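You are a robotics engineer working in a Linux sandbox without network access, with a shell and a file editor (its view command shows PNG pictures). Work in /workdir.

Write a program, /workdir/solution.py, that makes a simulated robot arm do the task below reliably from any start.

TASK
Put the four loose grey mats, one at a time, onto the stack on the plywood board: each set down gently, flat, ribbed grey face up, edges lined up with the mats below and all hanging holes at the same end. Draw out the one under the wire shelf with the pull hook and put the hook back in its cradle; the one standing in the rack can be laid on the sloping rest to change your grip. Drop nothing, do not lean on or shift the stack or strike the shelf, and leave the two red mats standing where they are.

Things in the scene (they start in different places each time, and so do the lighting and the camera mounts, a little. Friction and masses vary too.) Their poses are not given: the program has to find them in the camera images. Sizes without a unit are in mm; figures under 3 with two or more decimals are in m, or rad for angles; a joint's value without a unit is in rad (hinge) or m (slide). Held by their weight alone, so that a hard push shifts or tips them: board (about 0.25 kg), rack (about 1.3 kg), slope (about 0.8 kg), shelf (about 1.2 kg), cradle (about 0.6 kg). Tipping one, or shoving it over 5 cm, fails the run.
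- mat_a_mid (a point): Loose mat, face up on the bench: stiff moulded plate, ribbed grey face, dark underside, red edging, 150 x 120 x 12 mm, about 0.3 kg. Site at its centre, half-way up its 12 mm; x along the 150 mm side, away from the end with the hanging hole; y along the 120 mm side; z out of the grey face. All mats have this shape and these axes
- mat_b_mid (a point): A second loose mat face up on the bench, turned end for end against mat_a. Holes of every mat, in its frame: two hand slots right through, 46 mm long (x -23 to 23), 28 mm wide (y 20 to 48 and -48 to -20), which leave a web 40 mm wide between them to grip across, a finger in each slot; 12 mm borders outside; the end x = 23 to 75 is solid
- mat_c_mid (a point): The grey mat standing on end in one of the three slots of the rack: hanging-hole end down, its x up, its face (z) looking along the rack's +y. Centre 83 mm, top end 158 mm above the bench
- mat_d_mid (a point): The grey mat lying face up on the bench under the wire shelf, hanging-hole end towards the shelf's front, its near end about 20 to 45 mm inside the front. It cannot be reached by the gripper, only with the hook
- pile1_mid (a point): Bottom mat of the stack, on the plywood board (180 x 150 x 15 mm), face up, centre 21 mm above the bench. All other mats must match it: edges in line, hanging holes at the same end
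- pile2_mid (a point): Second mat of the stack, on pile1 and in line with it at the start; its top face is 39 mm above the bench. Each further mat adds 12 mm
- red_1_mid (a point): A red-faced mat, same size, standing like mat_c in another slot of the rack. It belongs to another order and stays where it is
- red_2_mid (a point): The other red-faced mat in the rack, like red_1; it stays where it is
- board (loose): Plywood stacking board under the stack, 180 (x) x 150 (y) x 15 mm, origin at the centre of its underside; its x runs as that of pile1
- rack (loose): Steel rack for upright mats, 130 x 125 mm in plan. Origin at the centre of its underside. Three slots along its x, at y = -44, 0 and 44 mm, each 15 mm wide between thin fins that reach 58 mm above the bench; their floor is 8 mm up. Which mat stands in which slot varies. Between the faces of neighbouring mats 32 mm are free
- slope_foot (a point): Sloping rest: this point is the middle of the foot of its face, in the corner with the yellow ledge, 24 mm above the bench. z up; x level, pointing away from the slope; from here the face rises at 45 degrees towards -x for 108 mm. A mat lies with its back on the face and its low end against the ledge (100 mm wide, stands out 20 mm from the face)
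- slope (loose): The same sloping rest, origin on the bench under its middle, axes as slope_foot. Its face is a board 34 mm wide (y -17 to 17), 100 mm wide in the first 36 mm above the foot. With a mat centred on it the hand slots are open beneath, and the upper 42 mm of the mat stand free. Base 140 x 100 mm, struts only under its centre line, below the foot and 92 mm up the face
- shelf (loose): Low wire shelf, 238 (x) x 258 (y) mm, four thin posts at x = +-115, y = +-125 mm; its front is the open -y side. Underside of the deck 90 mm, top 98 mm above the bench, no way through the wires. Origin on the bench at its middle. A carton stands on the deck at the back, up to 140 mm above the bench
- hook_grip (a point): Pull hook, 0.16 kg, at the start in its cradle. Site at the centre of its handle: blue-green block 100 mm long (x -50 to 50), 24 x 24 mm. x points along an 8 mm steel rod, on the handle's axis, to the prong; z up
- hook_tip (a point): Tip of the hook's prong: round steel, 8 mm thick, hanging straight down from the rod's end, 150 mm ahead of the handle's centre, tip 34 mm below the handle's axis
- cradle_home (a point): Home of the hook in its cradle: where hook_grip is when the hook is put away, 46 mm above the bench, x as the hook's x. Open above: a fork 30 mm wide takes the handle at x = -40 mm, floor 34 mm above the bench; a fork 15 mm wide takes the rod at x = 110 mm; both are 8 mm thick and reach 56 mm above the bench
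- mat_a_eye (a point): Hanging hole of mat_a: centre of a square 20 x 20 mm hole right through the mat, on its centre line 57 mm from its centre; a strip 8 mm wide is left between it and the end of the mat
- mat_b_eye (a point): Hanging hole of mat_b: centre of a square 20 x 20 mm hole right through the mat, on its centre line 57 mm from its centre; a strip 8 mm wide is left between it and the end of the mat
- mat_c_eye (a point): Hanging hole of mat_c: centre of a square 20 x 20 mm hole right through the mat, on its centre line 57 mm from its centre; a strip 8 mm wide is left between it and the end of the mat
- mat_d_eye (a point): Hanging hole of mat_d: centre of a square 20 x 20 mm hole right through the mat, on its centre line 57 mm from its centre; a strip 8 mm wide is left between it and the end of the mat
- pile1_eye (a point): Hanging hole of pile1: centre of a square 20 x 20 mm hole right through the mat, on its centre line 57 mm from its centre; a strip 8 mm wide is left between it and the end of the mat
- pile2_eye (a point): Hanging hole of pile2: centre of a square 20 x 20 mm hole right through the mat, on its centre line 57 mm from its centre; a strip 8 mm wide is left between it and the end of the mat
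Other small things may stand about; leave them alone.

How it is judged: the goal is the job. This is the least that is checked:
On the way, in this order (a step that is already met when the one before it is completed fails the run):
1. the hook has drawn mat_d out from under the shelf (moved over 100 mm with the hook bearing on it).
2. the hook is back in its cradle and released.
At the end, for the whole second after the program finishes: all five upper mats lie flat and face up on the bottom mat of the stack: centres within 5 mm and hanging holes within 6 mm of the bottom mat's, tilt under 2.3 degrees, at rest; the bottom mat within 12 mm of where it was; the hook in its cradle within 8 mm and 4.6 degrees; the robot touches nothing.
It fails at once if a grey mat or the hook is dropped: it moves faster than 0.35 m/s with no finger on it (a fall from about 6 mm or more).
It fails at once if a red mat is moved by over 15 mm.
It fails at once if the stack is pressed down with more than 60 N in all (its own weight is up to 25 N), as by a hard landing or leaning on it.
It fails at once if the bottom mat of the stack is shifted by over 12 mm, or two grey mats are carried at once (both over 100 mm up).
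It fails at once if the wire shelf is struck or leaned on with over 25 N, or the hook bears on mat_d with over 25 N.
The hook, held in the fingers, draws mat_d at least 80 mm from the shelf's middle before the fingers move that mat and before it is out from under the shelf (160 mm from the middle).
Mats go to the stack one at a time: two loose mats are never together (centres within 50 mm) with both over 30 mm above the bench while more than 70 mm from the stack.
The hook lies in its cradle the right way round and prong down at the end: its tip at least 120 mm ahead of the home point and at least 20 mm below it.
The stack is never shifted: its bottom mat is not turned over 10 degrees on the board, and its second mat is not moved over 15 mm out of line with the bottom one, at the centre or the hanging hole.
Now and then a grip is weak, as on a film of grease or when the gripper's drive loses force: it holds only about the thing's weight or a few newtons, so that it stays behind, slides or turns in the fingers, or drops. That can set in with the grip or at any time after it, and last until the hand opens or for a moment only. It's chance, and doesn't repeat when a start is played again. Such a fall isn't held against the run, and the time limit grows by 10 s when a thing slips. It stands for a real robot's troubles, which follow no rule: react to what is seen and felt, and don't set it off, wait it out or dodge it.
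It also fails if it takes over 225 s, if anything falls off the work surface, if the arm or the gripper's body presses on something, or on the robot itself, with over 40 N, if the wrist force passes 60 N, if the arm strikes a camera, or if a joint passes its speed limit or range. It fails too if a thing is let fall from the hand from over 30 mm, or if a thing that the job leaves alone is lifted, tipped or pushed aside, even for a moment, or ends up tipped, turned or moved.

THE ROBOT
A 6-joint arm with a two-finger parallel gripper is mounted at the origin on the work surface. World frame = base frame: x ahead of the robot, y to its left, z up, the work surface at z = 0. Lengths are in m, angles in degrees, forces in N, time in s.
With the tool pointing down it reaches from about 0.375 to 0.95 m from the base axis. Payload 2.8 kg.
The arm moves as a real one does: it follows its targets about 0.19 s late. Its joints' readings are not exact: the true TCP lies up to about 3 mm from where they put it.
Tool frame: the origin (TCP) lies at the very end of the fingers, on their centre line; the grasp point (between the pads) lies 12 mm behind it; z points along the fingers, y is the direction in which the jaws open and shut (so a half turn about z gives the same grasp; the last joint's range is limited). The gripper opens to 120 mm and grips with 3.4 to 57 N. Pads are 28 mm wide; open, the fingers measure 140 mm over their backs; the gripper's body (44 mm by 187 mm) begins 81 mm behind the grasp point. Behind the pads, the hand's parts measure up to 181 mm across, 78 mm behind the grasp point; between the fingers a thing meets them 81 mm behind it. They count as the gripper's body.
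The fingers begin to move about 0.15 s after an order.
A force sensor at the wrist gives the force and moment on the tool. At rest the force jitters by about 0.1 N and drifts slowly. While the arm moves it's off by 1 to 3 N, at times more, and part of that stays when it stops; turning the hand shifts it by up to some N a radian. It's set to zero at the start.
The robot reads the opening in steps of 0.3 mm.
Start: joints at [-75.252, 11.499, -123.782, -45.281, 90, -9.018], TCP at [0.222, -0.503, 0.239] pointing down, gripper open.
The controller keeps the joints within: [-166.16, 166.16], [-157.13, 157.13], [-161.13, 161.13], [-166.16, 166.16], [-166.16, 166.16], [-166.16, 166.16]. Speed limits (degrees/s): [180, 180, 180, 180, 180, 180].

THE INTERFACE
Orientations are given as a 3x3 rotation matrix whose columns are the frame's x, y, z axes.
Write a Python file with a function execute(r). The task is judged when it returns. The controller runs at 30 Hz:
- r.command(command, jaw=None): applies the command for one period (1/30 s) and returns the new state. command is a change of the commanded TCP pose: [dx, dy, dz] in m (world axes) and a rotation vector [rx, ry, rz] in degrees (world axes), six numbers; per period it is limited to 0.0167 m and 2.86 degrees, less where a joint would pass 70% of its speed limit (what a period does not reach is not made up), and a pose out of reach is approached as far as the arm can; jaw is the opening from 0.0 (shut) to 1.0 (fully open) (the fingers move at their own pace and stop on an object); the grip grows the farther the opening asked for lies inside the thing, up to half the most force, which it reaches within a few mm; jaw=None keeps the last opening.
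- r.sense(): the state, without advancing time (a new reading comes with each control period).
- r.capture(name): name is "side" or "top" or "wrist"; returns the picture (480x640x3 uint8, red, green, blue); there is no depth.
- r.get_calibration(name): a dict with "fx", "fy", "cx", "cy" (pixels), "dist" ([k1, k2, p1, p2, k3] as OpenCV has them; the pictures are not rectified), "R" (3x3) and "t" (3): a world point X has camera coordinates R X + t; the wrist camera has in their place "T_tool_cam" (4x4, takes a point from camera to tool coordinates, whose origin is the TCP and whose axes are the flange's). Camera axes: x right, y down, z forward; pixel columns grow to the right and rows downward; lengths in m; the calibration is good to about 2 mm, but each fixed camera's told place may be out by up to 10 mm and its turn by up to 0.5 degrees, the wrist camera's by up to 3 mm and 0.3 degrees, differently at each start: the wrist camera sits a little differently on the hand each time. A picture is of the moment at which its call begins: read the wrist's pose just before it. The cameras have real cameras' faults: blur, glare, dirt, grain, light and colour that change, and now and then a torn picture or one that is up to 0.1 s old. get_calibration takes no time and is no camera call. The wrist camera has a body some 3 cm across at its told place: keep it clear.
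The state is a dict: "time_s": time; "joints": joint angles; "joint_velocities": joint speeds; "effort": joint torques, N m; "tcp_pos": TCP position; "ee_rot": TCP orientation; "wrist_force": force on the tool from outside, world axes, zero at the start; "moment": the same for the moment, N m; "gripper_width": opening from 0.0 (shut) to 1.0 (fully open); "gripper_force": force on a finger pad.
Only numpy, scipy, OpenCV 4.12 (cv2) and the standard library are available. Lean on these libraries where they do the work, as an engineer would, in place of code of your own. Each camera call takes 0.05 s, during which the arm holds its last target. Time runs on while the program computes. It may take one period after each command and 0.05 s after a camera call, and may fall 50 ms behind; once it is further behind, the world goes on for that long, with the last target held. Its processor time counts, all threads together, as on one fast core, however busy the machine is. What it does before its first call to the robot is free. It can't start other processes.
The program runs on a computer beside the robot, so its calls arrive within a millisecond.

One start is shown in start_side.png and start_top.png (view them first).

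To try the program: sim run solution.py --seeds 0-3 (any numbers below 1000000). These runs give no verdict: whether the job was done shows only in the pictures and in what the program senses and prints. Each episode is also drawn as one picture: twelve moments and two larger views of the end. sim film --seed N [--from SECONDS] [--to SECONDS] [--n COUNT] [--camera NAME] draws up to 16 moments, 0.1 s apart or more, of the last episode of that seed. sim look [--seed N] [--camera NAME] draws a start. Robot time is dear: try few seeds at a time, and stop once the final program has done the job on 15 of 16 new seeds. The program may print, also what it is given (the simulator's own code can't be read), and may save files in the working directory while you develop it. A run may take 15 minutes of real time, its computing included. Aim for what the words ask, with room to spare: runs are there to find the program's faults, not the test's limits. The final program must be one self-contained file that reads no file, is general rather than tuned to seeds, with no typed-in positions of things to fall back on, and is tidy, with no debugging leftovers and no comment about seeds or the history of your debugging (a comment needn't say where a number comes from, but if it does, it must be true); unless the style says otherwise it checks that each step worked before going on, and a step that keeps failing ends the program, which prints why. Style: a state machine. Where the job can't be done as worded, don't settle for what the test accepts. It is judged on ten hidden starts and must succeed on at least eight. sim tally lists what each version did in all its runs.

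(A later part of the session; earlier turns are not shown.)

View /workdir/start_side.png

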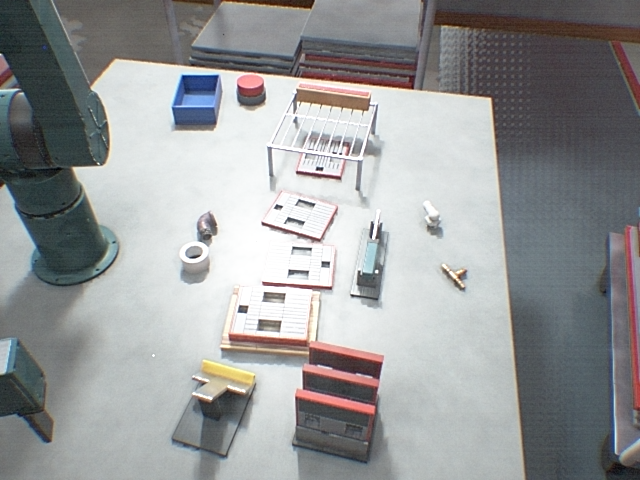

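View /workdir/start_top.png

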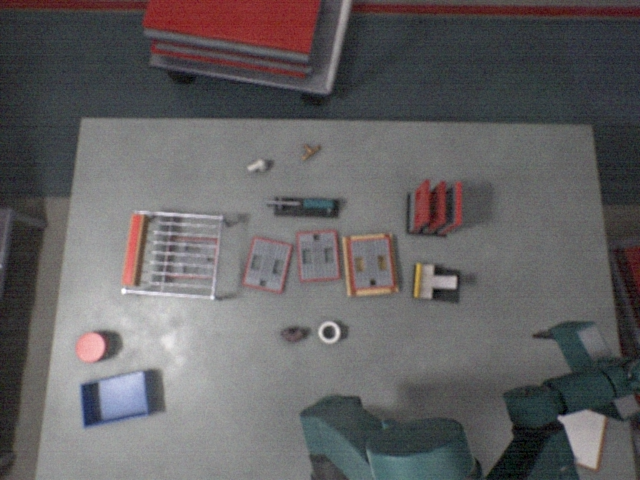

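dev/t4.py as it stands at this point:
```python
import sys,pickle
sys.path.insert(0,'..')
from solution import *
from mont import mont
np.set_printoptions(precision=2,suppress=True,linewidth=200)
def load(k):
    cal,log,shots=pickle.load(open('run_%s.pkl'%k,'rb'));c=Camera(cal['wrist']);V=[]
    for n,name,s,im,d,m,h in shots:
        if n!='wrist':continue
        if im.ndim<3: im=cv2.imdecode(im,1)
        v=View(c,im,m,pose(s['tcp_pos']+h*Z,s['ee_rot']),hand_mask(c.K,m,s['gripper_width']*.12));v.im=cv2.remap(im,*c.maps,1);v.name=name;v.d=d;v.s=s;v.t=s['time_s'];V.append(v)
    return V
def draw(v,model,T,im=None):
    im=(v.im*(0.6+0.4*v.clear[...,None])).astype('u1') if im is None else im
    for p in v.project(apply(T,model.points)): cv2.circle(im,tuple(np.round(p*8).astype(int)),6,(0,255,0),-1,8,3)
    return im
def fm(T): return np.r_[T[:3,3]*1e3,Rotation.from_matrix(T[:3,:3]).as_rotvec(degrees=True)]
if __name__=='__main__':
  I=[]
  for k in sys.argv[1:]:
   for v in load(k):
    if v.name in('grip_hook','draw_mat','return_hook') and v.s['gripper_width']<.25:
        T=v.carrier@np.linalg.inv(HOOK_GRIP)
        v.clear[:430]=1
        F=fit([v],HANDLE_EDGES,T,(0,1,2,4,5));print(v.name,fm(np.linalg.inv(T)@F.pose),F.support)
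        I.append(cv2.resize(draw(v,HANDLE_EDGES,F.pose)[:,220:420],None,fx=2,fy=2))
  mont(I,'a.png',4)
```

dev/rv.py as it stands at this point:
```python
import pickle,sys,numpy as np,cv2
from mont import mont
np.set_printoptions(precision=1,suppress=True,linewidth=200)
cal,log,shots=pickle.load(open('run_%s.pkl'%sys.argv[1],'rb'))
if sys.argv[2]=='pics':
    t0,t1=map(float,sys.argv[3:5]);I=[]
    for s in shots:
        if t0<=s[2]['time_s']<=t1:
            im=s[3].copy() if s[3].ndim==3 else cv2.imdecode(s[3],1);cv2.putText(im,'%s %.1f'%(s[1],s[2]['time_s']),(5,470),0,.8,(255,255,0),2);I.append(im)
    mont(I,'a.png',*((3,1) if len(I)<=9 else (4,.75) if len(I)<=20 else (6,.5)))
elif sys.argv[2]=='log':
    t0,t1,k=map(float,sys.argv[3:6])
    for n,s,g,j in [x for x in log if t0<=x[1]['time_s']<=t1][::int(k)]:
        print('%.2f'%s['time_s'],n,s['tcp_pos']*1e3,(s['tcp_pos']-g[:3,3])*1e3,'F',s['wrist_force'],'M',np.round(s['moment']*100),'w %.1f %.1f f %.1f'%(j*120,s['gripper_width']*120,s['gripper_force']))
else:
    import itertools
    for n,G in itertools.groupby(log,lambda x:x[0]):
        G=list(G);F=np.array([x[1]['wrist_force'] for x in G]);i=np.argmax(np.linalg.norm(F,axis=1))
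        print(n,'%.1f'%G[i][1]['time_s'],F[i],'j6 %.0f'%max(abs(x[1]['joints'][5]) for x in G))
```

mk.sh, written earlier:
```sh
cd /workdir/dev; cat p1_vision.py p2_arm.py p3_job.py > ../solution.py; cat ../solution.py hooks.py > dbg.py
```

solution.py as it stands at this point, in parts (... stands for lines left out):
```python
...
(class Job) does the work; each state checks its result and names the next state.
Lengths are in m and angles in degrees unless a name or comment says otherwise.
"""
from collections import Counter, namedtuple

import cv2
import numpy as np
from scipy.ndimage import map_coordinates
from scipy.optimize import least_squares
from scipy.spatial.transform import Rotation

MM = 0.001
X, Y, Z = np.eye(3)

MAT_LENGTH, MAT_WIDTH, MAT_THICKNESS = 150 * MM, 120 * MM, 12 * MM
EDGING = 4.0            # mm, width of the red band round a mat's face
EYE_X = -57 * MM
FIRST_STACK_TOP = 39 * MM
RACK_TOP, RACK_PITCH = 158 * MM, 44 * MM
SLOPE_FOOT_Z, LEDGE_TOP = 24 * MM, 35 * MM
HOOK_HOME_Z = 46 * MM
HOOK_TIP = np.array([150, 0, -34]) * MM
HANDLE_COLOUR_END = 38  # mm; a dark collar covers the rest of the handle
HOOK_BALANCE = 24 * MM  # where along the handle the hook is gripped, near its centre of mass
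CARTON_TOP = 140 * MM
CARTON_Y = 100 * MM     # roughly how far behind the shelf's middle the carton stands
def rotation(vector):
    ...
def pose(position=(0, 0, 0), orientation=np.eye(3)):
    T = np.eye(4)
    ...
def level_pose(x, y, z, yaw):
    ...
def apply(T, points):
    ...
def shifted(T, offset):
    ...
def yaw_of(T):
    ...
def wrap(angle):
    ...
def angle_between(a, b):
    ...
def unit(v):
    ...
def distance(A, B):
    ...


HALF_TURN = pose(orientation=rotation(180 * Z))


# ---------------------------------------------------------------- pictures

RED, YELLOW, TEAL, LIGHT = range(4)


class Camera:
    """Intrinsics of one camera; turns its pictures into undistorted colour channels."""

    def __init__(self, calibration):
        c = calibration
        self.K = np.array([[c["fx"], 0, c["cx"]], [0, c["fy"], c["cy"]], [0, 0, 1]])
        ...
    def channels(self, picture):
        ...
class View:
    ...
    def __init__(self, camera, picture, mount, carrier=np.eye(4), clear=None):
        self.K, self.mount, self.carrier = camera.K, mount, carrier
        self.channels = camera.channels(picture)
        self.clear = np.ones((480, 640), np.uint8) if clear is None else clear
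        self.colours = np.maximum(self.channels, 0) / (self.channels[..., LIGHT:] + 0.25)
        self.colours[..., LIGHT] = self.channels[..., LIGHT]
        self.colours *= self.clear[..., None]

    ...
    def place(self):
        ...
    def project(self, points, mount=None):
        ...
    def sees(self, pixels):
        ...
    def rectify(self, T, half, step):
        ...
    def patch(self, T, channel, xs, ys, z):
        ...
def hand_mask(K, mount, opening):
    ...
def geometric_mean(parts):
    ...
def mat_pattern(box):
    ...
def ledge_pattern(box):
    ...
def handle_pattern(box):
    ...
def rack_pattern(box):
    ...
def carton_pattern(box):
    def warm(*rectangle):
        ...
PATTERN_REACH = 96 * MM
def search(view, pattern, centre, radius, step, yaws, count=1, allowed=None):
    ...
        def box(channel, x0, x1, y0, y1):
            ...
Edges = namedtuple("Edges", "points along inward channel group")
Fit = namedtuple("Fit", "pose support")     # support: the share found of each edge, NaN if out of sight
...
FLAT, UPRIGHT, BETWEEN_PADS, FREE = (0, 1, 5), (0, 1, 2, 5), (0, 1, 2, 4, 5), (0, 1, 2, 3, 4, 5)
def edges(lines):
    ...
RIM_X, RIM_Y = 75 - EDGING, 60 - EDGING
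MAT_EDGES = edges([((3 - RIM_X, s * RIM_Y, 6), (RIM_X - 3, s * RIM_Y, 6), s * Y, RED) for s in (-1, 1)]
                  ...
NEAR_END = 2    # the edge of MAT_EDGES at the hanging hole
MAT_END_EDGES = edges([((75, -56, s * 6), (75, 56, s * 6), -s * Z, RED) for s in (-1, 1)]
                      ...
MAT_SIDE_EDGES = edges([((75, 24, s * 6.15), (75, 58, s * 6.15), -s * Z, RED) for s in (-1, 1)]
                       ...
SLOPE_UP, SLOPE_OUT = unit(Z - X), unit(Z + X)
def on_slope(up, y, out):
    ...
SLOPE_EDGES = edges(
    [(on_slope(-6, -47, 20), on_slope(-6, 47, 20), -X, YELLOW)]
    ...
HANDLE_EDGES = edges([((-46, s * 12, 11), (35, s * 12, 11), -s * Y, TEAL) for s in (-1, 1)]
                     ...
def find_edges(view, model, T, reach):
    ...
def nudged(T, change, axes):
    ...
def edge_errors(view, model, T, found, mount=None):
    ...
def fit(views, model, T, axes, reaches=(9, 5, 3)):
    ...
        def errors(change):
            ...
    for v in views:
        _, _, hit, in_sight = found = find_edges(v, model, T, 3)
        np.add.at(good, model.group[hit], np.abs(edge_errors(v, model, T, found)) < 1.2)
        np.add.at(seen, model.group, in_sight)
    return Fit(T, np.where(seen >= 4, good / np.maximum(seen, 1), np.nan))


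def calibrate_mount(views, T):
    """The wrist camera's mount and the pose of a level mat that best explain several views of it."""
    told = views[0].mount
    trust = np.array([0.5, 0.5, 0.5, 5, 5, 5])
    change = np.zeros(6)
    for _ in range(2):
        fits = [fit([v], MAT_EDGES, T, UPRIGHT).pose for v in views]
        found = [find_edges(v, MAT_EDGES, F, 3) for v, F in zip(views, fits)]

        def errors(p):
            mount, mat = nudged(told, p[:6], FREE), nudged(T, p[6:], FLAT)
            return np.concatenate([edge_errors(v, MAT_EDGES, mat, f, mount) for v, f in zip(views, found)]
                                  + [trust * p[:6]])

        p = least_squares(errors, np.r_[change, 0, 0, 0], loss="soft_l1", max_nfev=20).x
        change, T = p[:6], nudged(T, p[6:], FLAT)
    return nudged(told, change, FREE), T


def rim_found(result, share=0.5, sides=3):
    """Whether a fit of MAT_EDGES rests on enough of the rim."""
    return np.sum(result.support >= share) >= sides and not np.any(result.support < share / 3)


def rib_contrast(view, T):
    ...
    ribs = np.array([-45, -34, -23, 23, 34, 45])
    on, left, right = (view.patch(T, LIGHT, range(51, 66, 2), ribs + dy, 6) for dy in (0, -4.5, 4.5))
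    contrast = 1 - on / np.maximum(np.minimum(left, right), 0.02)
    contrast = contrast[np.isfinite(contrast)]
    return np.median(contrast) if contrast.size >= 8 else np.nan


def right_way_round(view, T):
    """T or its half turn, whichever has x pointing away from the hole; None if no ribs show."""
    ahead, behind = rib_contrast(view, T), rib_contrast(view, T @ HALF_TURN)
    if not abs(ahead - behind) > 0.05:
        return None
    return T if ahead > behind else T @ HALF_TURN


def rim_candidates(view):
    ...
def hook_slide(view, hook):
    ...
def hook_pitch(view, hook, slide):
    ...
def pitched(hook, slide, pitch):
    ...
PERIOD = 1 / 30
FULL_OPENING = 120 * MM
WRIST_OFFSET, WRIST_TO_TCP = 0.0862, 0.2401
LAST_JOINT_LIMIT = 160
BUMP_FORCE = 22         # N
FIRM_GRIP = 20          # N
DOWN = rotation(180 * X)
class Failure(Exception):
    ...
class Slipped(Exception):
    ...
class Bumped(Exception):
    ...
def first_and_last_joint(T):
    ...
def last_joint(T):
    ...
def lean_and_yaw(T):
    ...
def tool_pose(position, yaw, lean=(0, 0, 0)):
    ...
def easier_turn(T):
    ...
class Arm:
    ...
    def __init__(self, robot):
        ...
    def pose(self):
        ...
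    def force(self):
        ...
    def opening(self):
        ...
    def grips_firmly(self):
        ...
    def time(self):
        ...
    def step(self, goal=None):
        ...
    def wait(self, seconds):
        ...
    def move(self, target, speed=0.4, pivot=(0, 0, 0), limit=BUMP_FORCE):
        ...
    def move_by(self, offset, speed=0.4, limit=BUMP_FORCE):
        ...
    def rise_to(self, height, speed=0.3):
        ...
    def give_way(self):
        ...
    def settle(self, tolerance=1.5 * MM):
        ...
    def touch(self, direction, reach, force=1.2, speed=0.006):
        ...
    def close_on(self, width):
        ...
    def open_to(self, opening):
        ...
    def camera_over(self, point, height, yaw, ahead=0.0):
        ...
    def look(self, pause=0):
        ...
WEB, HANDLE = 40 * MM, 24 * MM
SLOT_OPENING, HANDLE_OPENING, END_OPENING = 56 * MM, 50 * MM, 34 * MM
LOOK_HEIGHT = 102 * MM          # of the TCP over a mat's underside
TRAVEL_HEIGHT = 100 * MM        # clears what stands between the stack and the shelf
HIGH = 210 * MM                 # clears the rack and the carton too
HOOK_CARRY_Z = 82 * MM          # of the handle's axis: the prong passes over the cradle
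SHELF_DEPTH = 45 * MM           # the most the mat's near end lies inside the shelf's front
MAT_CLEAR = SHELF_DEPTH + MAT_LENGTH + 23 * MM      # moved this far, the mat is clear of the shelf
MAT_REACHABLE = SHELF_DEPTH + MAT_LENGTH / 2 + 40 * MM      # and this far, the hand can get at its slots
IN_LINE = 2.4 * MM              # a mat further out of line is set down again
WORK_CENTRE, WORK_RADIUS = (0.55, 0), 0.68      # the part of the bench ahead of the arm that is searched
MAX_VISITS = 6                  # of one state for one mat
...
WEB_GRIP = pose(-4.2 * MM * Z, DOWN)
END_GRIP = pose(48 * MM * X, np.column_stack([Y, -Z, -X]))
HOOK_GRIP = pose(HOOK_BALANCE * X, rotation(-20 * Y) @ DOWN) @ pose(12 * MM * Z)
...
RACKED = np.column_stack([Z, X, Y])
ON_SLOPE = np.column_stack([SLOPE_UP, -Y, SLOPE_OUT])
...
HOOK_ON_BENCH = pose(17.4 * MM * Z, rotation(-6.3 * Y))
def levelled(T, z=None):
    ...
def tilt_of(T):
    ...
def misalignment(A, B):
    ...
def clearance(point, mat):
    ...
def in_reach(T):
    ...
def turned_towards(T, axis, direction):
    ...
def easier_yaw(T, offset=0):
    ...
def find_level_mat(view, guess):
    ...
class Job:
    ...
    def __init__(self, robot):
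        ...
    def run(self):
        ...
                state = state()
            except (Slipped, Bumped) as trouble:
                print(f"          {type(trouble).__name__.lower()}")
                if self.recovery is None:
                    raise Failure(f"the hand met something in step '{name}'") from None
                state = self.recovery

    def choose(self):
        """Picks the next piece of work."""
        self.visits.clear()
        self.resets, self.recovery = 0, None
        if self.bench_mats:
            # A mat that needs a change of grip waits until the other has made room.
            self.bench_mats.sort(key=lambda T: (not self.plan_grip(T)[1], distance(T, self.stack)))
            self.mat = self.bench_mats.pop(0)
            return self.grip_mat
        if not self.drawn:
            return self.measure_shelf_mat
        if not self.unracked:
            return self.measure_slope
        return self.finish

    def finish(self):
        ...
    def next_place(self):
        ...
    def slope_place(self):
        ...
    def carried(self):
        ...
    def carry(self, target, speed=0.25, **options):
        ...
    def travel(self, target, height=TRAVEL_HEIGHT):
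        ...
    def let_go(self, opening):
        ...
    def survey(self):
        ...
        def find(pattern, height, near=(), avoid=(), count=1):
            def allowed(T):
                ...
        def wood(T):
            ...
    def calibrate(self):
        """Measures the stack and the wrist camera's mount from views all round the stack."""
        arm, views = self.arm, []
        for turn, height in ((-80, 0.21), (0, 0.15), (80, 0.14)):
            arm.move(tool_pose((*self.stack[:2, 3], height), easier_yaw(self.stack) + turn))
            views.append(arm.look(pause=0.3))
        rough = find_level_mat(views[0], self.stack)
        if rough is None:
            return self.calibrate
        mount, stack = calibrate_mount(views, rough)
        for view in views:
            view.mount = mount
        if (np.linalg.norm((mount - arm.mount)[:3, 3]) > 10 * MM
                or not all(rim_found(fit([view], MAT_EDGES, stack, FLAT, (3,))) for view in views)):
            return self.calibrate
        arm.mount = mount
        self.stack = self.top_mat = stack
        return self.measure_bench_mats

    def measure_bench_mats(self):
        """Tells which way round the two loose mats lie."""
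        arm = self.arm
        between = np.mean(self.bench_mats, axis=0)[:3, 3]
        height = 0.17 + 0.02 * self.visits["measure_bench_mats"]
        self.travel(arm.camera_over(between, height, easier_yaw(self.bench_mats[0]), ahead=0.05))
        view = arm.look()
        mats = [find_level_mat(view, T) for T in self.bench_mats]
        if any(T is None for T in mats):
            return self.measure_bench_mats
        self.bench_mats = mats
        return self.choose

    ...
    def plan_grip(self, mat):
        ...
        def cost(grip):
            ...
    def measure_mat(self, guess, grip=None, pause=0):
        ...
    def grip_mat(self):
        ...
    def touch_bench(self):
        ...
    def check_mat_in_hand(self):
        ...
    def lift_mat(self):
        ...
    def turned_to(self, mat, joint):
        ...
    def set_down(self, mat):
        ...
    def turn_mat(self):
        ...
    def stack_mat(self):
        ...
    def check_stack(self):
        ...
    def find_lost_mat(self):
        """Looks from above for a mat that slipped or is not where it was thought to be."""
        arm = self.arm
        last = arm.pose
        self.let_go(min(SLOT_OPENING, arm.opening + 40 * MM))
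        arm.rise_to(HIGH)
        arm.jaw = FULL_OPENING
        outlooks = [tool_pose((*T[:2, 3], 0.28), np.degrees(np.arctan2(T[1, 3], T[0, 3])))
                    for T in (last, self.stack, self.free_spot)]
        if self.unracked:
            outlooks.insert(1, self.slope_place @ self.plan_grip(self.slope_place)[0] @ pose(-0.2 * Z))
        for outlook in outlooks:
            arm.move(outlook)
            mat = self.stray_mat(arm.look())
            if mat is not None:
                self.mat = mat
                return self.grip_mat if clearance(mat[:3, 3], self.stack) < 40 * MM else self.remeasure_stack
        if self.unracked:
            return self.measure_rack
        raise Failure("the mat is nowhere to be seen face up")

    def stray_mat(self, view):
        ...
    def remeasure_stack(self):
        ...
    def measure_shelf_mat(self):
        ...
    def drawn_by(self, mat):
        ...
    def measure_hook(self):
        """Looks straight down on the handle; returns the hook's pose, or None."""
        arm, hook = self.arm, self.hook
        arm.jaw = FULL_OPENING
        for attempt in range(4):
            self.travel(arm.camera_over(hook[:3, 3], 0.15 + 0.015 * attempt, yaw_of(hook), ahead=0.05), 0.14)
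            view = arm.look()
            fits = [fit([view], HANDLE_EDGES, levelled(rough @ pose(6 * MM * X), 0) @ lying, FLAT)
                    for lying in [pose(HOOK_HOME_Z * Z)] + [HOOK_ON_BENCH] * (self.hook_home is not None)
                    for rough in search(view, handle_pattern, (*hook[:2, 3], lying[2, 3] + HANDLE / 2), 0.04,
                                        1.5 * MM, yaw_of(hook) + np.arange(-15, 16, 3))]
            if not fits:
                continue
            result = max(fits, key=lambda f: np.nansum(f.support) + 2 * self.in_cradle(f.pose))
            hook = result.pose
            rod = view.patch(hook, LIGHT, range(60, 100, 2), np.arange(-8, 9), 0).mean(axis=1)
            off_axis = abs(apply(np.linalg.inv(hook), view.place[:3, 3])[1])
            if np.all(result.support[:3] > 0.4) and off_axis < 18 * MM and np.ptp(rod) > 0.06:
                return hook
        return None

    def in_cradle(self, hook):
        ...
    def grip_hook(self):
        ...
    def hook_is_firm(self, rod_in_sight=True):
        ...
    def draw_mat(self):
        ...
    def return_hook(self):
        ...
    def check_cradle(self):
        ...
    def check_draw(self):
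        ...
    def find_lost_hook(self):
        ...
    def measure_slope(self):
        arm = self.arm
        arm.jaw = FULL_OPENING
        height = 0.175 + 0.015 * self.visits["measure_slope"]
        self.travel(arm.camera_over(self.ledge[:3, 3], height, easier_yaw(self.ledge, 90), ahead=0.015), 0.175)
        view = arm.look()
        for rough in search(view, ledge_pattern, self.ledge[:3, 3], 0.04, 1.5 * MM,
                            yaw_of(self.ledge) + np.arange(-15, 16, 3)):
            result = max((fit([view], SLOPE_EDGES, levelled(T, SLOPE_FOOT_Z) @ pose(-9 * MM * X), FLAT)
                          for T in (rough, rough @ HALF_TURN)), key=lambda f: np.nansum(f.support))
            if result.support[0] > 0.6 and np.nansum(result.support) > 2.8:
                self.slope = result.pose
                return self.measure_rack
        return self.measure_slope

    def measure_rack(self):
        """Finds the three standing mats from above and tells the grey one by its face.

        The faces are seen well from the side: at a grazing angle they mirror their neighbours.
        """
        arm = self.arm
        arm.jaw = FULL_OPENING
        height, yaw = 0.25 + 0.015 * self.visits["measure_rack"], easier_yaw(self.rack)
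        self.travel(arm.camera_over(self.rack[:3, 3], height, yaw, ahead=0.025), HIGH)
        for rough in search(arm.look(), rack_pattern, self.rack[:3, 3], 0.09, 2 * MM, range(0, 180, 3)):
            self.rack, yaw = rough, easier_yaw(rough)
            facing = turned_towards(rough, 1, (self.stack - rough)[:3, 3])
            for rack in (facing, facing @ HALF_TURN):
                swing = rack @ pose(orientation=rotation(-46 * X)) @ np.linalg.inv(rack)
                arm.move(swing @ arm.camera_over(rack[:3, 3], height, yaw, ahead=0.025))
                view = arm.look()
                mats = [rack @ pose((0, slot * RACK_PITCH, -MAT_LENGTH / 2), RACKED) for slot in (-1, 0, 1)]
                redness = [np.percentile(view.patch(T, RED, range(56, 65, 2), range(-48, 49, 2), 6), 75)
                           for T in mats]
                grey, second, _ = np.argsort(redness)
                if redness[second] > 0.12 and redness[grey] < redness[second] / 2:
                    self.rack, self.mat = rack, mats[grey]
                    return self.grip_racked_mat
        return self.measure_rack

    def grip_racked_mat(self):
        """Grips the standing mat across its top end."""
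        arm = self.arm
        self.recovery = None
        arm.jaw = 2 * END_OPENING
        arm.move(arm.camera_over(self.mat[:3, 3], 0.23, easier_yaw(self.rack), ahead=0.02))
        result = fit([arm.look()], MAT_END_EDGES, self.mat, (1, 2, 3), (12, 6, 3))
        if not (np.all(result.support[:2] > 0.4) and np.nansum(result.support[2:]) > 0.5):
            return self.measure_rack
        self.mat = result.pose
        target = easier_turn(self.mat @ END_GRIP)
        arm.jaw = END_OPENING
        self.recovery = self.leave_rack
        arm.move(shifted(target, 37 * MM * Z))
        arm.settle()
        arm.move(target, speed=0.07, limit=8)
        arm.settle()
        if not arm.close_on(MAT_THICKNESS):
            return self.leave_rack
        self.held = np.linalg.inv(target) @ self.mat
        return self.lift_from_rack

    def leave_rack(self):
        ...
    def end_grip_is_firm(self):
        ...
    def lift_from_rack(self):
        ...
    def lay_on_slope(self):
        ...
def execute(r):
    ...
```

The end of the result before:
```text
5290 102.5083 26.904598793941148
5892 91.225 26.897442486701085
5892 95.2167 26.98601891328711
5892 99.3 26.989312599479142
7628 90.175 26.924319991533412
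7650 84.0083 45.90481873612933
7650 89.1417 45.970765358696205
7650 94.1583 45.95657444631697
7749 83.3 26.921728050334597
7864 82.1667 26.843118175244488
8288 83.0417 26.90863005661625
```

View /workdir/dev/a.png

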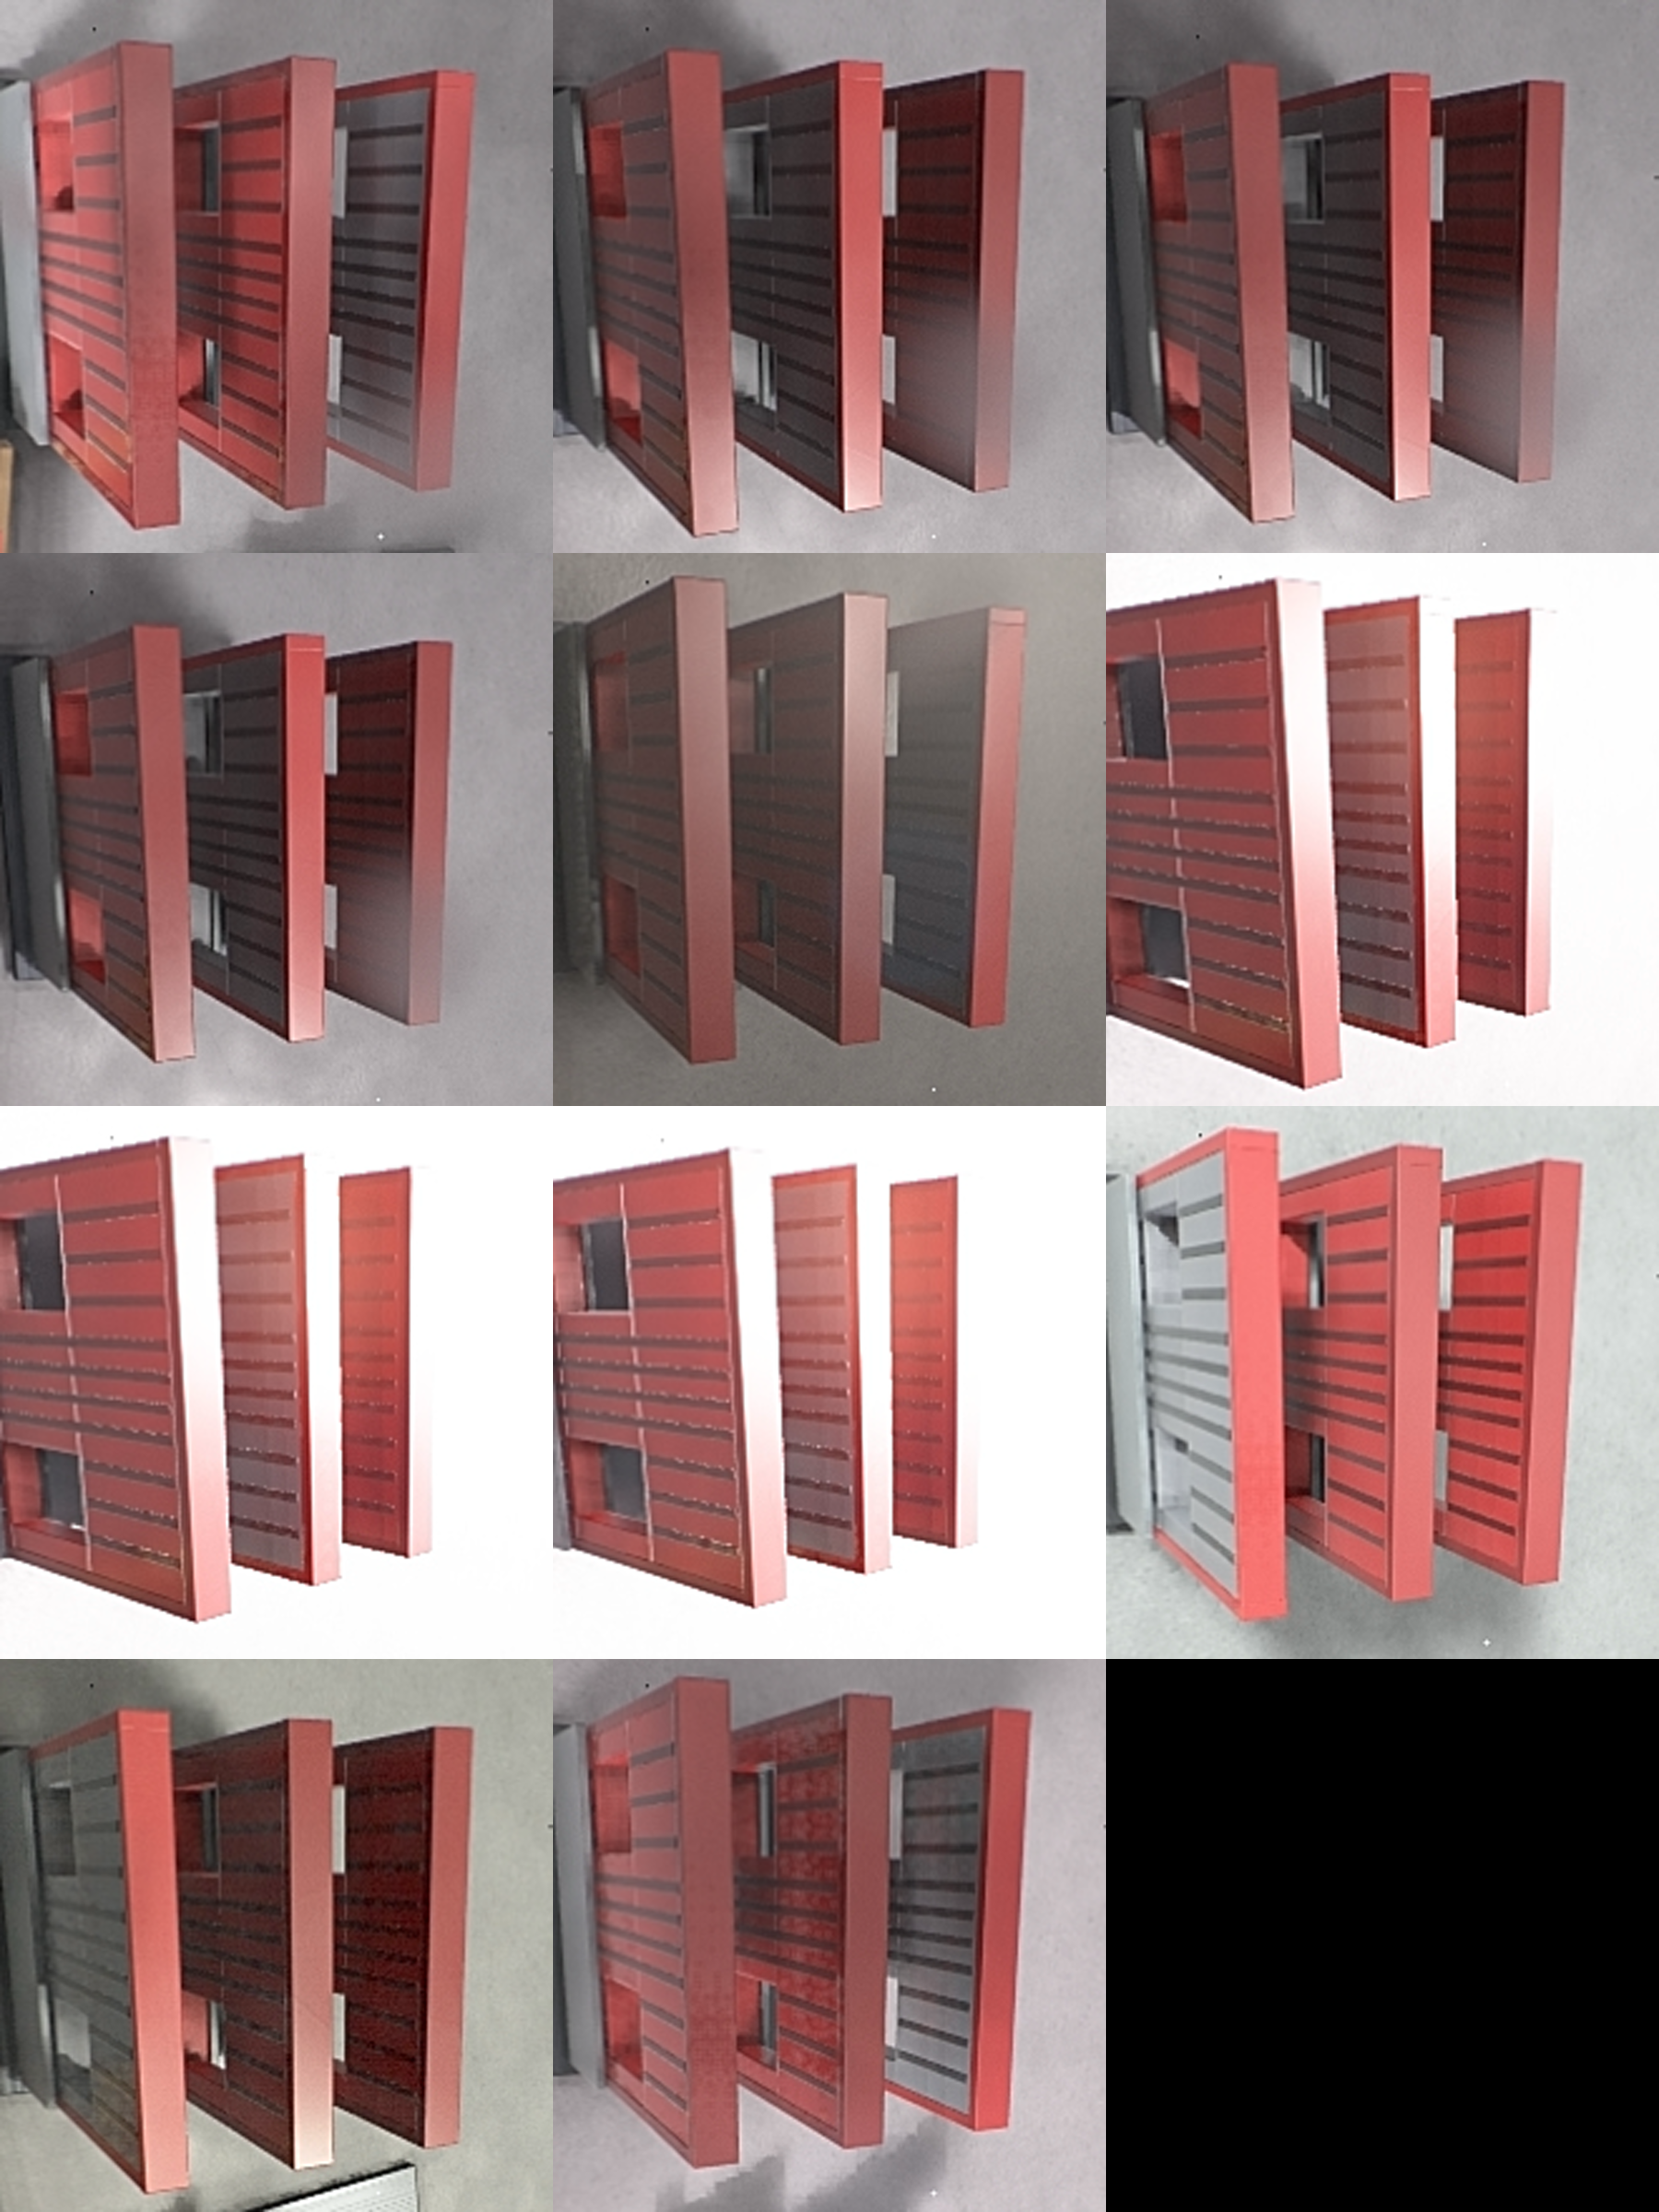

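```bash
cd /workdir/dev && cat > t14.py <<'E'
from t4 import *
import glob
from scipy.ndimage import gaussian_filter1d
def face_redness(view,T):
    grid=(range(50,65,2),range(-50,51),6)
    light=view.patch(T,LIGHT,*grid)
    red=view.patch(T,RED,*grid)*(light+.25)
    red,light=(p.mean(axis=1) for p in (red,light))
    red,light=(p-gaussian_filter1d(p,4) for p in (red,light))
    r=light+2/3*red
    return red@r/(r@r), r.std(), red@r/np.linalg.norm(r)/10
for f in sorted(glob.glob('run_*.pkl')):
  k=f[4:-4]
  V=[v for v in load(k) if v.name=='measure_rack']
  for v in V:
    if angle_between(v.carrier[:3,2],-Z)<15: continue
    rough=v.d['rack'];rack=turned_towards(rough,1,(v.place-rough)[:3,3])
    mats = [rack @ pose((0, slot * RACK_PITCH, -MAT_LENGTH / 2), RACKED) for slot in (-1, 0, 1)]
    o=np.array([face_redness(v,T) for T in mats]).T
    print(k,'%.0f'%angle_between(v.carrier[:3,2],-Z),'front' if rack[1,1]>0 else 'back ',o[0],o[1]*10,o[2]*10,np.array([np.percentile(v.patch(T, RED, range(56, 65, 2), range(-48, 49, 2), 6), 75) for T in mats]))
E
python3 t14.py
```

```text
5290 27 front [-0.09  0.69  0.8 ] [0.52 0.97 0.9 ] [-0.04  0.67  0.72] [0.08 0.64 0.44]
5892 27 front [ 0.82 -0.06  0.64] [0.32 0.31 0.4 ] [ 0.26 -0.02  0.26] [0.4  0.13 0.21]
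5892 27 back  [0.51 0.41 0.74] [0.1  0.14 0.04] [0.05 0.06 0.03] [0.   0.19 0.03]
5892 27 front [ 0.83 -0.04  0.66] [0.35 0.33 0.41] [ 0.29 -0.01  0.27] [0.43 0.14 0.23]
5892 27 back  [0.71 0.43 1.01] [0.09 0.15 0.04] [0.07 0.07 0.04] [0.   0.19 0.05]
5892 27 front [ 0.8  -0.01  0.66] [0.33 0.33 0.43] [ 0.27 -0.    0.28] [0.41 0.13 0.24]
7628 27 front [0.03 0.8  0.72] [0.15 0.23 0.32] [0.   0.19 0.23] [0.02 0.17 0.17]
7650 46 front [ 0.8  -0.22  0.86] [0.25 0.28 0.51] [ 0.2  -0.06  0.44] [0.52 0.3  0.44]
7650 46 back  [ 0.06 -0.16  0.05] [0.02 0.02 0.03] [ 0. -0.  0.] [0.04 0.07 0.01]
7650 46 front [ 0.78 -0.19  0.85] [0.28 0.32 0.55] [ 0.22 -0.06  0.47] [0.57 0.32 0.47]
7650 46 back  [ 0.11 -0.14  0.16] [0.02 0.03 0.03] [ 0. -0.  0.] [0.04 0.07 0.01]
7650 46 front [ 0.81 -0.19  0.85] [0.26 0.3  0.56] [ 0.21 -0.06  0.48] [0.54 0.33 0.46]
7650 46 back  [ 0.12 -0.15 -0.  ] [0.02 0.03 0.02] [ 0. -0. -0.] [0.04 0.07 0.01]
7749 27 front [0.68 0.77 0.01] [1.26 1.16 0.83] [0.85 0.9  0.  ] [0.76 0.64 0.01]
7864 27 front [0.76 0.82 0.03] [0.4  0.41 0.26] [0.31 0.34 0.01] [0.6  0.35 0.  ]
8288 27 front [-0.05  0.89  0.76] [0.72 0.63 0.68] [-0.04  0.56  0.52] [0.03 0.55 0.33]
```

```bash
cd /workdir && sim tally | tail -3 && python3 - <<'E'
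def sub(s,a,b):
    assert s.count(a)==1,a
    return s.replace(a,b)
p='dev/p1_vision.py';s=open(p).read()
s=sub(s,"from scipy.ndimage import map_coordinates","from scipy.ndimage import gaussian_filter1d, map_coordinates")
a=s.index("def calibrate_mount");b=s.index("def rim_found")
s=s[:a]+'''def calibrate_mount(views, seen):
    """The wrist camera's mount and the pose of a level mat that best explain where each view has seen it."""
    told, T = views[0].mount, seen[0]
    trust = np.array([0.5, 0.5, 0.5, 5, 5, 5])
    found = [find_edges(v, MAT_EDGES, fit([v], MAT_EDGES, S, UPRIGHT, (4, 3)).pose, 3) for v, S in zip(views, seen)]

    def errors(p):
        mount, mat = nudged(told, p[:6], FREE), nudged(T, p[6:], FLAT)
        return np.concatenate([edge_errors(v, MAT_EDGES, mat, f, mount) for v, f in zip(views, found)]
                              + [trust * p[:6]])

    p = least_squares(errors, np.zeros(9), max_nfev=10).x
    p = least_squares(errors, p, loss="soft_l1", max_nfev=20).x
    return nudged(told, p[:6], FREE), nudged(T, p[6:], FLAT)


'''+s[b:]
s=sub(s,"def right_way_round(view, T):",'''def face_redness(view, T):
    """Near 0 for a grey face and over 0.5 for a red one: the colour of the contrast between face and ribs.

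    Glare tints face and ribs alike, so it drops out. A plain underside gives about 0.
    """
    light, red = (view.patch(T, channel, range(50, 65, 2), range(-50, 51), 6) for channel in (LIGHT, RED))
    profiles = np.array([light, red * (light + DARK)]).mean(axis=2)
    light, red = np.nan_to_num(profiles - gaussian_filter1d(profiles, 4))
    contrast = light + 2 / 3 * red
    return np.mean(red * contrast) / (np.mean(contrast ** 2) + 0.012 ** 2)


def right_way_round(view, T):''')
s=sub(s,"RED, YELLOW, TEAL, LIGHT = range(4)\n","RED, YELLOW, TEAL, LIGHT = range(4)\nDARK = 0.25     # added to the brightness by which colours are divided, to keep grain out of the shadows\n")
s=sub(s,"self.channels[..., LIGHT:] + 0.25)","self.channels[..., LIGHT:] + DARK)")
open(p,'w').write(s)

p='dev/p3_job.py';s=open(p).read()
s=sub(s,'''        for turn, height in ((-80, 0.21), (0, 0.15), (80, 0.14)):
            arm.move(tool_pose((*self.stack[:2, 3], height), easier_yaw(self.stack) + turn))
            views.append(arm.look(pause=0.3))
        rough = find_level_mat(views[0], self.stack)
        if rough is None:
            return self.calibrate
        mount, stack = calibrate_mount(views, rough)
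''','''        swing, lift = self.vary("calibrate", (80, 0), (65, 0.015), (50, 0.03))
        for turn, height in ((-swing, 0.21), (0, 0.15), (swing, 0.14)):
            arm.move(tool_pose((*self.stack[:2, 3], height + lift), easier_yaw(self.stack) + turn))
            views.append(arm.look(pause=0.3))
        seen = [find_level_mat(view, self.stack) for view in views]
        if any(T is None for T in seen):
            return self.calibrate
        mount, stack = calibrate_mount(views, seen)
''')
s=sub(s,'''    def choose(self):''','''    def vary(self, name, *choices):
        """Another choice at each visit of a state, so that a view spoilt by glare or dirt is not repeated."""
        return choices[(self.visits[name] - 1) % len(choices)]

    def choose(self):''')
s=sub(s,'''        self.travel(arm.camera_over(between, height, easier_yaw(self.bench_mats[0]), ahead=0.05))
''','''        ahead, turn = self.vary("measure_bench_mats", (0.05, 0), (0.02, 25), (0.07, -25))
        self.travel(arm.camera_over(between, height, easier_yaw(self.bench_mats[0]) + turn, ahead))
''')
s=sub(s,'''        for attempt in range(4):
            self.travel(arm.camera_over(hook[:3, 3], 0.15 + 0.015 * attempt, yaw_of(hook), ahead=0.05), 0.14)
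''','''        for height, ahead in ((0.15, 0.05), (0.165, 0.05), (0.16, 0.09), (0.2, 0.03), (0.17, 0.12)):
            self.travel(arm.camera_over(hook[:3, 3], height, yaw_of(hook), ahead), 0.14)
''')
s=sub(s,'''        self.travel(arm.camera_over(self.ledge[:3, 3], height, easier_yaw(self.ledge, 90), ahead=0.015), 0.175)
''','''        ahead = self.vary("measure_slope", 0.015, 0.045, -0.01)
        self.travel(arm.camera_over(self.ledge[:3, 3], height, easier_yaw(self.ledge, 90), ahead), 0.175)
''')
a=s.index('        """Finds the three standing mats');b=s.index("    def grip_racked_mat")
s=s[:a]+'''        """Finds the three standing mats from above, then looks at their faces aslant to tell the grey one."""
        arm = self.arm
        arm.jaw = FULL_OPENING
        height, ahead, slant = self.vary("measure_rack", (0.265, 0.025, 34), (0.28, 0.055, 25), (0.295, 0, 44))
        self.travel(arm.camera_over(self.rack[:3, 3], height, easier_yaw(self.rack), ahead), HIGH)
        for rough in search(arm.look(), rack_pattern, self.rack[:3, 3], 0.09, 2 * MM, range(0, 180, 3)):
            self.rack = rough
            facing = turned_towards(rough, 1, (self.stack - rough)[:3, 3])
            for rack in (facing, facing @ HALF_TURN):
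                swing = rack @ pose(orientation=rotation(-slant * X)) @ np.linalg.inv(rack)
                arm.move(swing @ arm.camera_over(rack[:3, 3], height, easier_yaw(rough), ahead))
                view = arm.look()
                mats = [rack @ pose((0, slot * RACK_PITCH, -MAT_LENGTH / 2), RACKED) for slot in (-1, 0, 1)]
                redness = [face_redness(view, T) for T in mats]
                grey, second, _ = np.argsort(redness)
                if redness[second] > 0.4 and redness[grey] < 0.2:
                    self.rack, self.mat = rack, mats[grey]
                    return self.grip_racked_mat
        return self.measure_rack

'''+s[b:]
s=sub(s,'''        arm.move(arm.camera_over(self.mat[:3, 3], 0.23, easier_yaw(self.rack), ahead=0.02))
''','''        height, ahead = self.vary("grip_racked_mat", (0.23, 0.02), (0.245, 0), (0.26, 0.035))
        arm.move(arm.camera_over(self.mat[:3, 3], height, easier_yaw(self.rack), ahead))
''')
open(p,'w').write(s)
E
sh dev/mk.sh; awk 'length>120' solution.py; cd dev; cat > t15.py <<'E'
from t4 import *
import glob,time
for f in sorted(glob.glob('run_*.pkl')):
  k=f[4:-4];A=load(k)
  V=[v for v in A if v.name=='calibrate'][:3]
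  t=time.time();seen=[find_level_mat(v,v.d['stack']) for v in V];m,s=calibrate_mount(V,seen);t=time.time()-t
  n=[v for v in A if v.name=='measure_bench_mats']
  print(k,'%.2f'%t,fm(np.linalg.inv(V[0].mount)@m),'vs old',(fm(np.linalg.inv(n[0].mount)@m),(s-n[0].d['stack'])[:3,3]*1e3) if n else '')
  for v in V: v.mount=m
  print('    ',[fit([v],MAT_EDGES,s,FLAT,(3,)).support.min().round(2) for v in V])
  for v in A:
    if v.name!='measure_rack' or angle_between(v.carrier[:3,2],-Z)<15: continue
    rough=v.d['rack'];rack=turned_towards(rough,1,(v.place-rough)[:3,3])
    print('       ','front' if rack[1,1]>0 else 'back ',np.array([face_redness(v,rack @ pose((0, slot * RACK_PITCH, -MAT_LENGTH / 2), RACKED)) for slot in (-1, 0, 1)]))
E
python3 t15.py
```

```text
version 11, dev/rk.py: 4 runs, on seeds 4,6,16,104; peak wrist force 2 N, highest fall 0 mm, largest shift of a thing to be left alone 0 mm
version 12, solution.py as it stands: 16 runs, on seeds 200-215; peak wrist force 12 N, highest fall 0 mm, largest shift of a thing to be left alone 2 mm
version 13, dev/dbg3.py: 2 runs, on seeds 212,214; peak wrist force 9 N, highest fall 0 mm, largest shift of a thing to be left alone 0 mm
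5290 0.23 [-0.65 -3.26 -0.58 -0.04 -0.01  0.01] vs old (array([-0.01,  0.04,  0.01,  0.01,  0.  ,  0.  ]), array([-0.01, -0.  ,  0.  ]))
     [np.float64(1.0), np.float64(1.0), np.float64(1.0)]
        front [-0.08  0.68  0.79]
5892 0.22 [ 0.05 -3.6   0.26 -0.17 -0.07 -0.02] vs old (array([ 0.04, -0.  ,  0.03,  0.  , -0.01, -0.  ]), array([ 0.  , -0.01,  0.  ]))
     [np.float64(1.0), np.float64(1.0), np.float64(1.0)]
        front [ 0.72 -0.05  0.59]
        back  [0.2  0.24 0.07]
        front [ 0.74 -0.03  0.61]
        back  [0.26 0.27 0.12]
        front [ 0.71 -0.01  0.61]
7628 0.21 [-0.4   0.12 -2.6  -0.08 -0.05 -0.01] vs old (array([ 0.01, -0.05, -0.  , -0.01, -0.  , -0.  ]), array([0.01, 0.  , 0.  ]))
     [np.float64(1.0), np.float64(1.0), np.float64(1.0)]
        front [0.02 0.64 0.63]
7650 0.19 [-1.97 -0.23  0.31  0.07  0.01  0.02] vs old (array([-0.02,  0.02,  0.02,  0.  ,  0.  ,  0.  ]), array([-0.,  0.,  0.]))
     [np.float64(1.0), np.float64(1.0), np.float64(1.0)]
        front [ 0.65 -0.19  0.81]
        back  [ 0. -0.  0.]
        front [ 0.66 -0.17  0.82]
        back  [ 0.   -0.01  0.01]
        front [ 0.67 -0.16  0.81]
        back  [ 0.   -0.01 -0.  ]
7749 0.20 [-3.36 -1.12  0.26 -0.06  0.02  0.03] vs old (array([-0.02, -0.01,  0.01, -0.  ,  0.  ,  0.  ]), array([0., 0., 0.]))
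     [np.float64(1.0), np.float64(1.0), np.float64(1.0)]
        front [0.67 0.76 0.01]
7864 0.17 [-0.88 -3.07  0.19 -0.02 -0.03  0.  ] vs old (array([-0.02,  0.04,  0.01,  0.01,  0.  ,  0.  ]), array([-0., -0.,  0.]))
     [np.float64(1.0), np.float64(1.0), np.float64(1.0)]
        front [0.7  0.75 0.03]
8288 0.17 [-2.02 -2.4  -0.73  0.06 -0.03  0.01] vs old (array([ 0.  ,  0.03, -0.02,  0.01, -0.  , -0.  ]), array([-0., -0.,  0.]))
     [np.float64(1.0), np.float64(1.0), np.float64(1.0)]
        front [-0.05  0.86  0.74]
8874 0.19 [ 0.75 -4.53 -0.24  0.09  0.   -0.01] vs old 
     [np.float64(1.0), np.float64(1.0), np.float64(1.0)]
```

```bash
cd /workdir/dev && for k in 5290 7749 7864 8288 7628 5892; do python3 rv.py $k f | tail -7 | head -4 | tr '\n' '|'; echo; done; cat > t16.py <<'E'
from t4 import *
import glob
I=[]
for k in '5290 7749 7864 8288 7628 5892'.split():
  A=load(k)
  g=[v for v in A if v.name=='grip_racked_mat'][-1]; l=[v for v in A if v.name=='lift_from_rack'][-1]
  rack=g.d['rack'];o=[]
  for slot in(-1,0,1):
    T=rack @ pose((0, slot * RACK_PITCH, -MAT_LENGTH / 2), RACKED)
    a=fit([g], MAT_END_EDGES, T, (1, 2, 3), (12, 6, 3)); b=fit([l], MAT_END_EDGES, a.pose, (1, 2, 3), (12, 6, 3))
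    o.append((fm(np.linalg.inv(T)@a.pose)[1:4],fm(np.linalg.inv(a.pose)@b.pose)[1:4],b.support))
  print(k,*o,sep='\n  ')
  s=[v for v in A if v.name=='grip_mat'][-1]
  print('  slope mat vs expected',fm(np.linalg.inv(s.d['mat'])@fit([s],MAT_EDGES,s.d['mat'],FREE).pose))
E
python3 t16.py
```

```text
lift_from_rack 108.8 [ 4.1  0.4 -3. ] j6 37|lay_on_slope 110.7 [ 1.2 -1.7 -4.2] j6 64|grip_mat 117.5 [-0.8  2.7  2.9] j6 67|lift_mat 121.9 [ 0.4  0.5 -4.5] j6 57|
lift_from_rack 90.1 [-1.6  0.9 -5.7] j6 37|lay_on_slope 92.0 [ 2.9 -2.2 -4.1] j6 65|grip_mat 102.0 [ 0.9 -2.6  1.8] j6 66|lift_mat 107.8 [ 0.5  1.6 -4.7] j6 54|
lift_from_rack 88.6 [-0.7 -0.5 -3.5] j6 26|lay_on_slope 90.9 [-1.7 -1.4 -4.1] j6 67|grip_mat 98.2 [-1.7 -0.2  2.9] j6 67|lift_mat 102.4 [ 0.8 -1.5 -4.1] j6 50|
lift_from_rack 87.5 [ 0.1 -1.8 -5.8] j6 46|lay_on_slope 91.6 [ 0.  -1.4 -5.1] j6 69|grip_mat 98.1 [-2.  -2.   3.6] j6 69|lift_mat 104.8 [ 1.7  0.3 -5.4] j6 47|
lift_from_rack 94.6 [ 0.1 -1.6 -5.3] j6 41|lay_on_slope 99.2 [-1.6 -1.7 -5.3] j6 71|grip_mat 106.3 [-0.9 -0.1  3.5] j6 71|lift_mat 111.7 [ 1.3  1.8 -6.3] j6 42|
lift_from_rack 105.6 [ 0.5  0.6 -4.7] j6 40|lay_on_slope 106.5 [ 3.2 -0.1 -4.2] j6 67|grip_mat 114.7 [ 1.  -0.6  3.3] j6 67|lift_mat 120.8 [-0.4 -2.1 -4.3] j6 51|
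5290
  (array([-3.4 ,  0.39, -1.23]), array([-5.23,  0.34, -0.22]), array([ 1.,  0., nan,  1.]))
  (array([-2.45,  0.97, -1.17]), array([-0.35, -0.59, -0.29]), array([1.  , 0.33,  nan, 1.  ]))
  (array([-1.68,  0.98, -1.4 ]), array([-0.01, -1.61,  2.35]), array([0.12, 0.29,  nan, 1.  ]))
  slope mat vs expected [ 0.4  -0.65  0.34 -0.39 -0.31 -0.09]
7749
  (array([ 1.69, -0.84, -1.24]), array([-0.1 , -0.48, -0.13]), array([ 1.,  0., nan,  1.]))
  (array([ 2.58, -0.4 , -1.22]), array([-0.04, -0.26,  0.27]), array([0.79, 1.  ,  nan, 1.  ]))
  (array([ 3.19, -0.16, -1.24]), array([-4.3 , -1.24,  0.27]), array([ 1.,  0., nan,  1.]))
  slope mat vs expected [ 0.69  0.93 -0.07  0.26 -0.19  0.68]
7864
  (array([-2.33, -1.52,  0.91]), array([-0.26, -0.93,  0.24]), array([0.8, 0. , nan, 1. ]))
  (array([-2.77, -1.18,  0.36]), array([-0.26,  0.7 , -0.18]), array([0.25, 1.  ,  nan, 1.  ]))
  (array([-3.26, -0.76,  0.46]), array([-4.93, -0.59, -0.01]), array([ 1.,  0., nan,  1.]))
  slope mat vs expected [ 1.06 -0.99 -0.1  -0.19 -0.27  0.26]
8288
  (array([ 1.84, -0.92, -0.76]), array([-4.39, -0.27, -0.07]), array([ 1.,  0., nan,  1.]))
  (array([ 2.53, -0.87, -0.5 ]), array([-0.04,  0.01, -0.68]), array([1.  , 0.92,  nan, 1.  ]))
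  (array([ 3.22, -0.59, -0.76]), array([ 0.1 , -1.15,  1.38]), array([0.25, 0.25,  nan, 1.  ]))
  slope mat vs expected [ 0.66 -0.88 -0.06 -0.46 -0.27  0.02]
7628
  (array([ 0.66,  0.17, -0.95]), array([-3.68,  0.04,  0.02]), array([ 1.,  0., nan,  1.]))
  (array([ 1.45,  0.59, -0.93]), array([-0.07,  0.1 ,  0.05]), array([0.24, 1.  ,  nan, 1.  ]))
  (array([ 2.03,  0.59, -0.89]), array([ 0.17, -0.01,  0.1 ]), array([0.74, 0.83,  nan, 1.  ]))
  slope mat vs expected [ 0.92 -1.11  0.08 -0.51 -0.01  0.27]
5892
  (array([-3.42, -0.02,  0.27]), array([-0.03,  0.35, -0.03]), array([0.84, 0.04,  nan, 1.  ]))
  (array([-3.61,  0.44,  0.03]), array([-4.71,  0.27,  0.12]), array([ 1.,  0., nan,  1.]))
  (array([-3.59,  0.8 ,  0.24]), array([-0.15,  0.4 , -0.06]), array([0.05, 1.  ,  nan, 1.  ]))
  slope mat vs expected [ 1.29 -1.09 -0.58 -0.35 -0.31  0.13]
```

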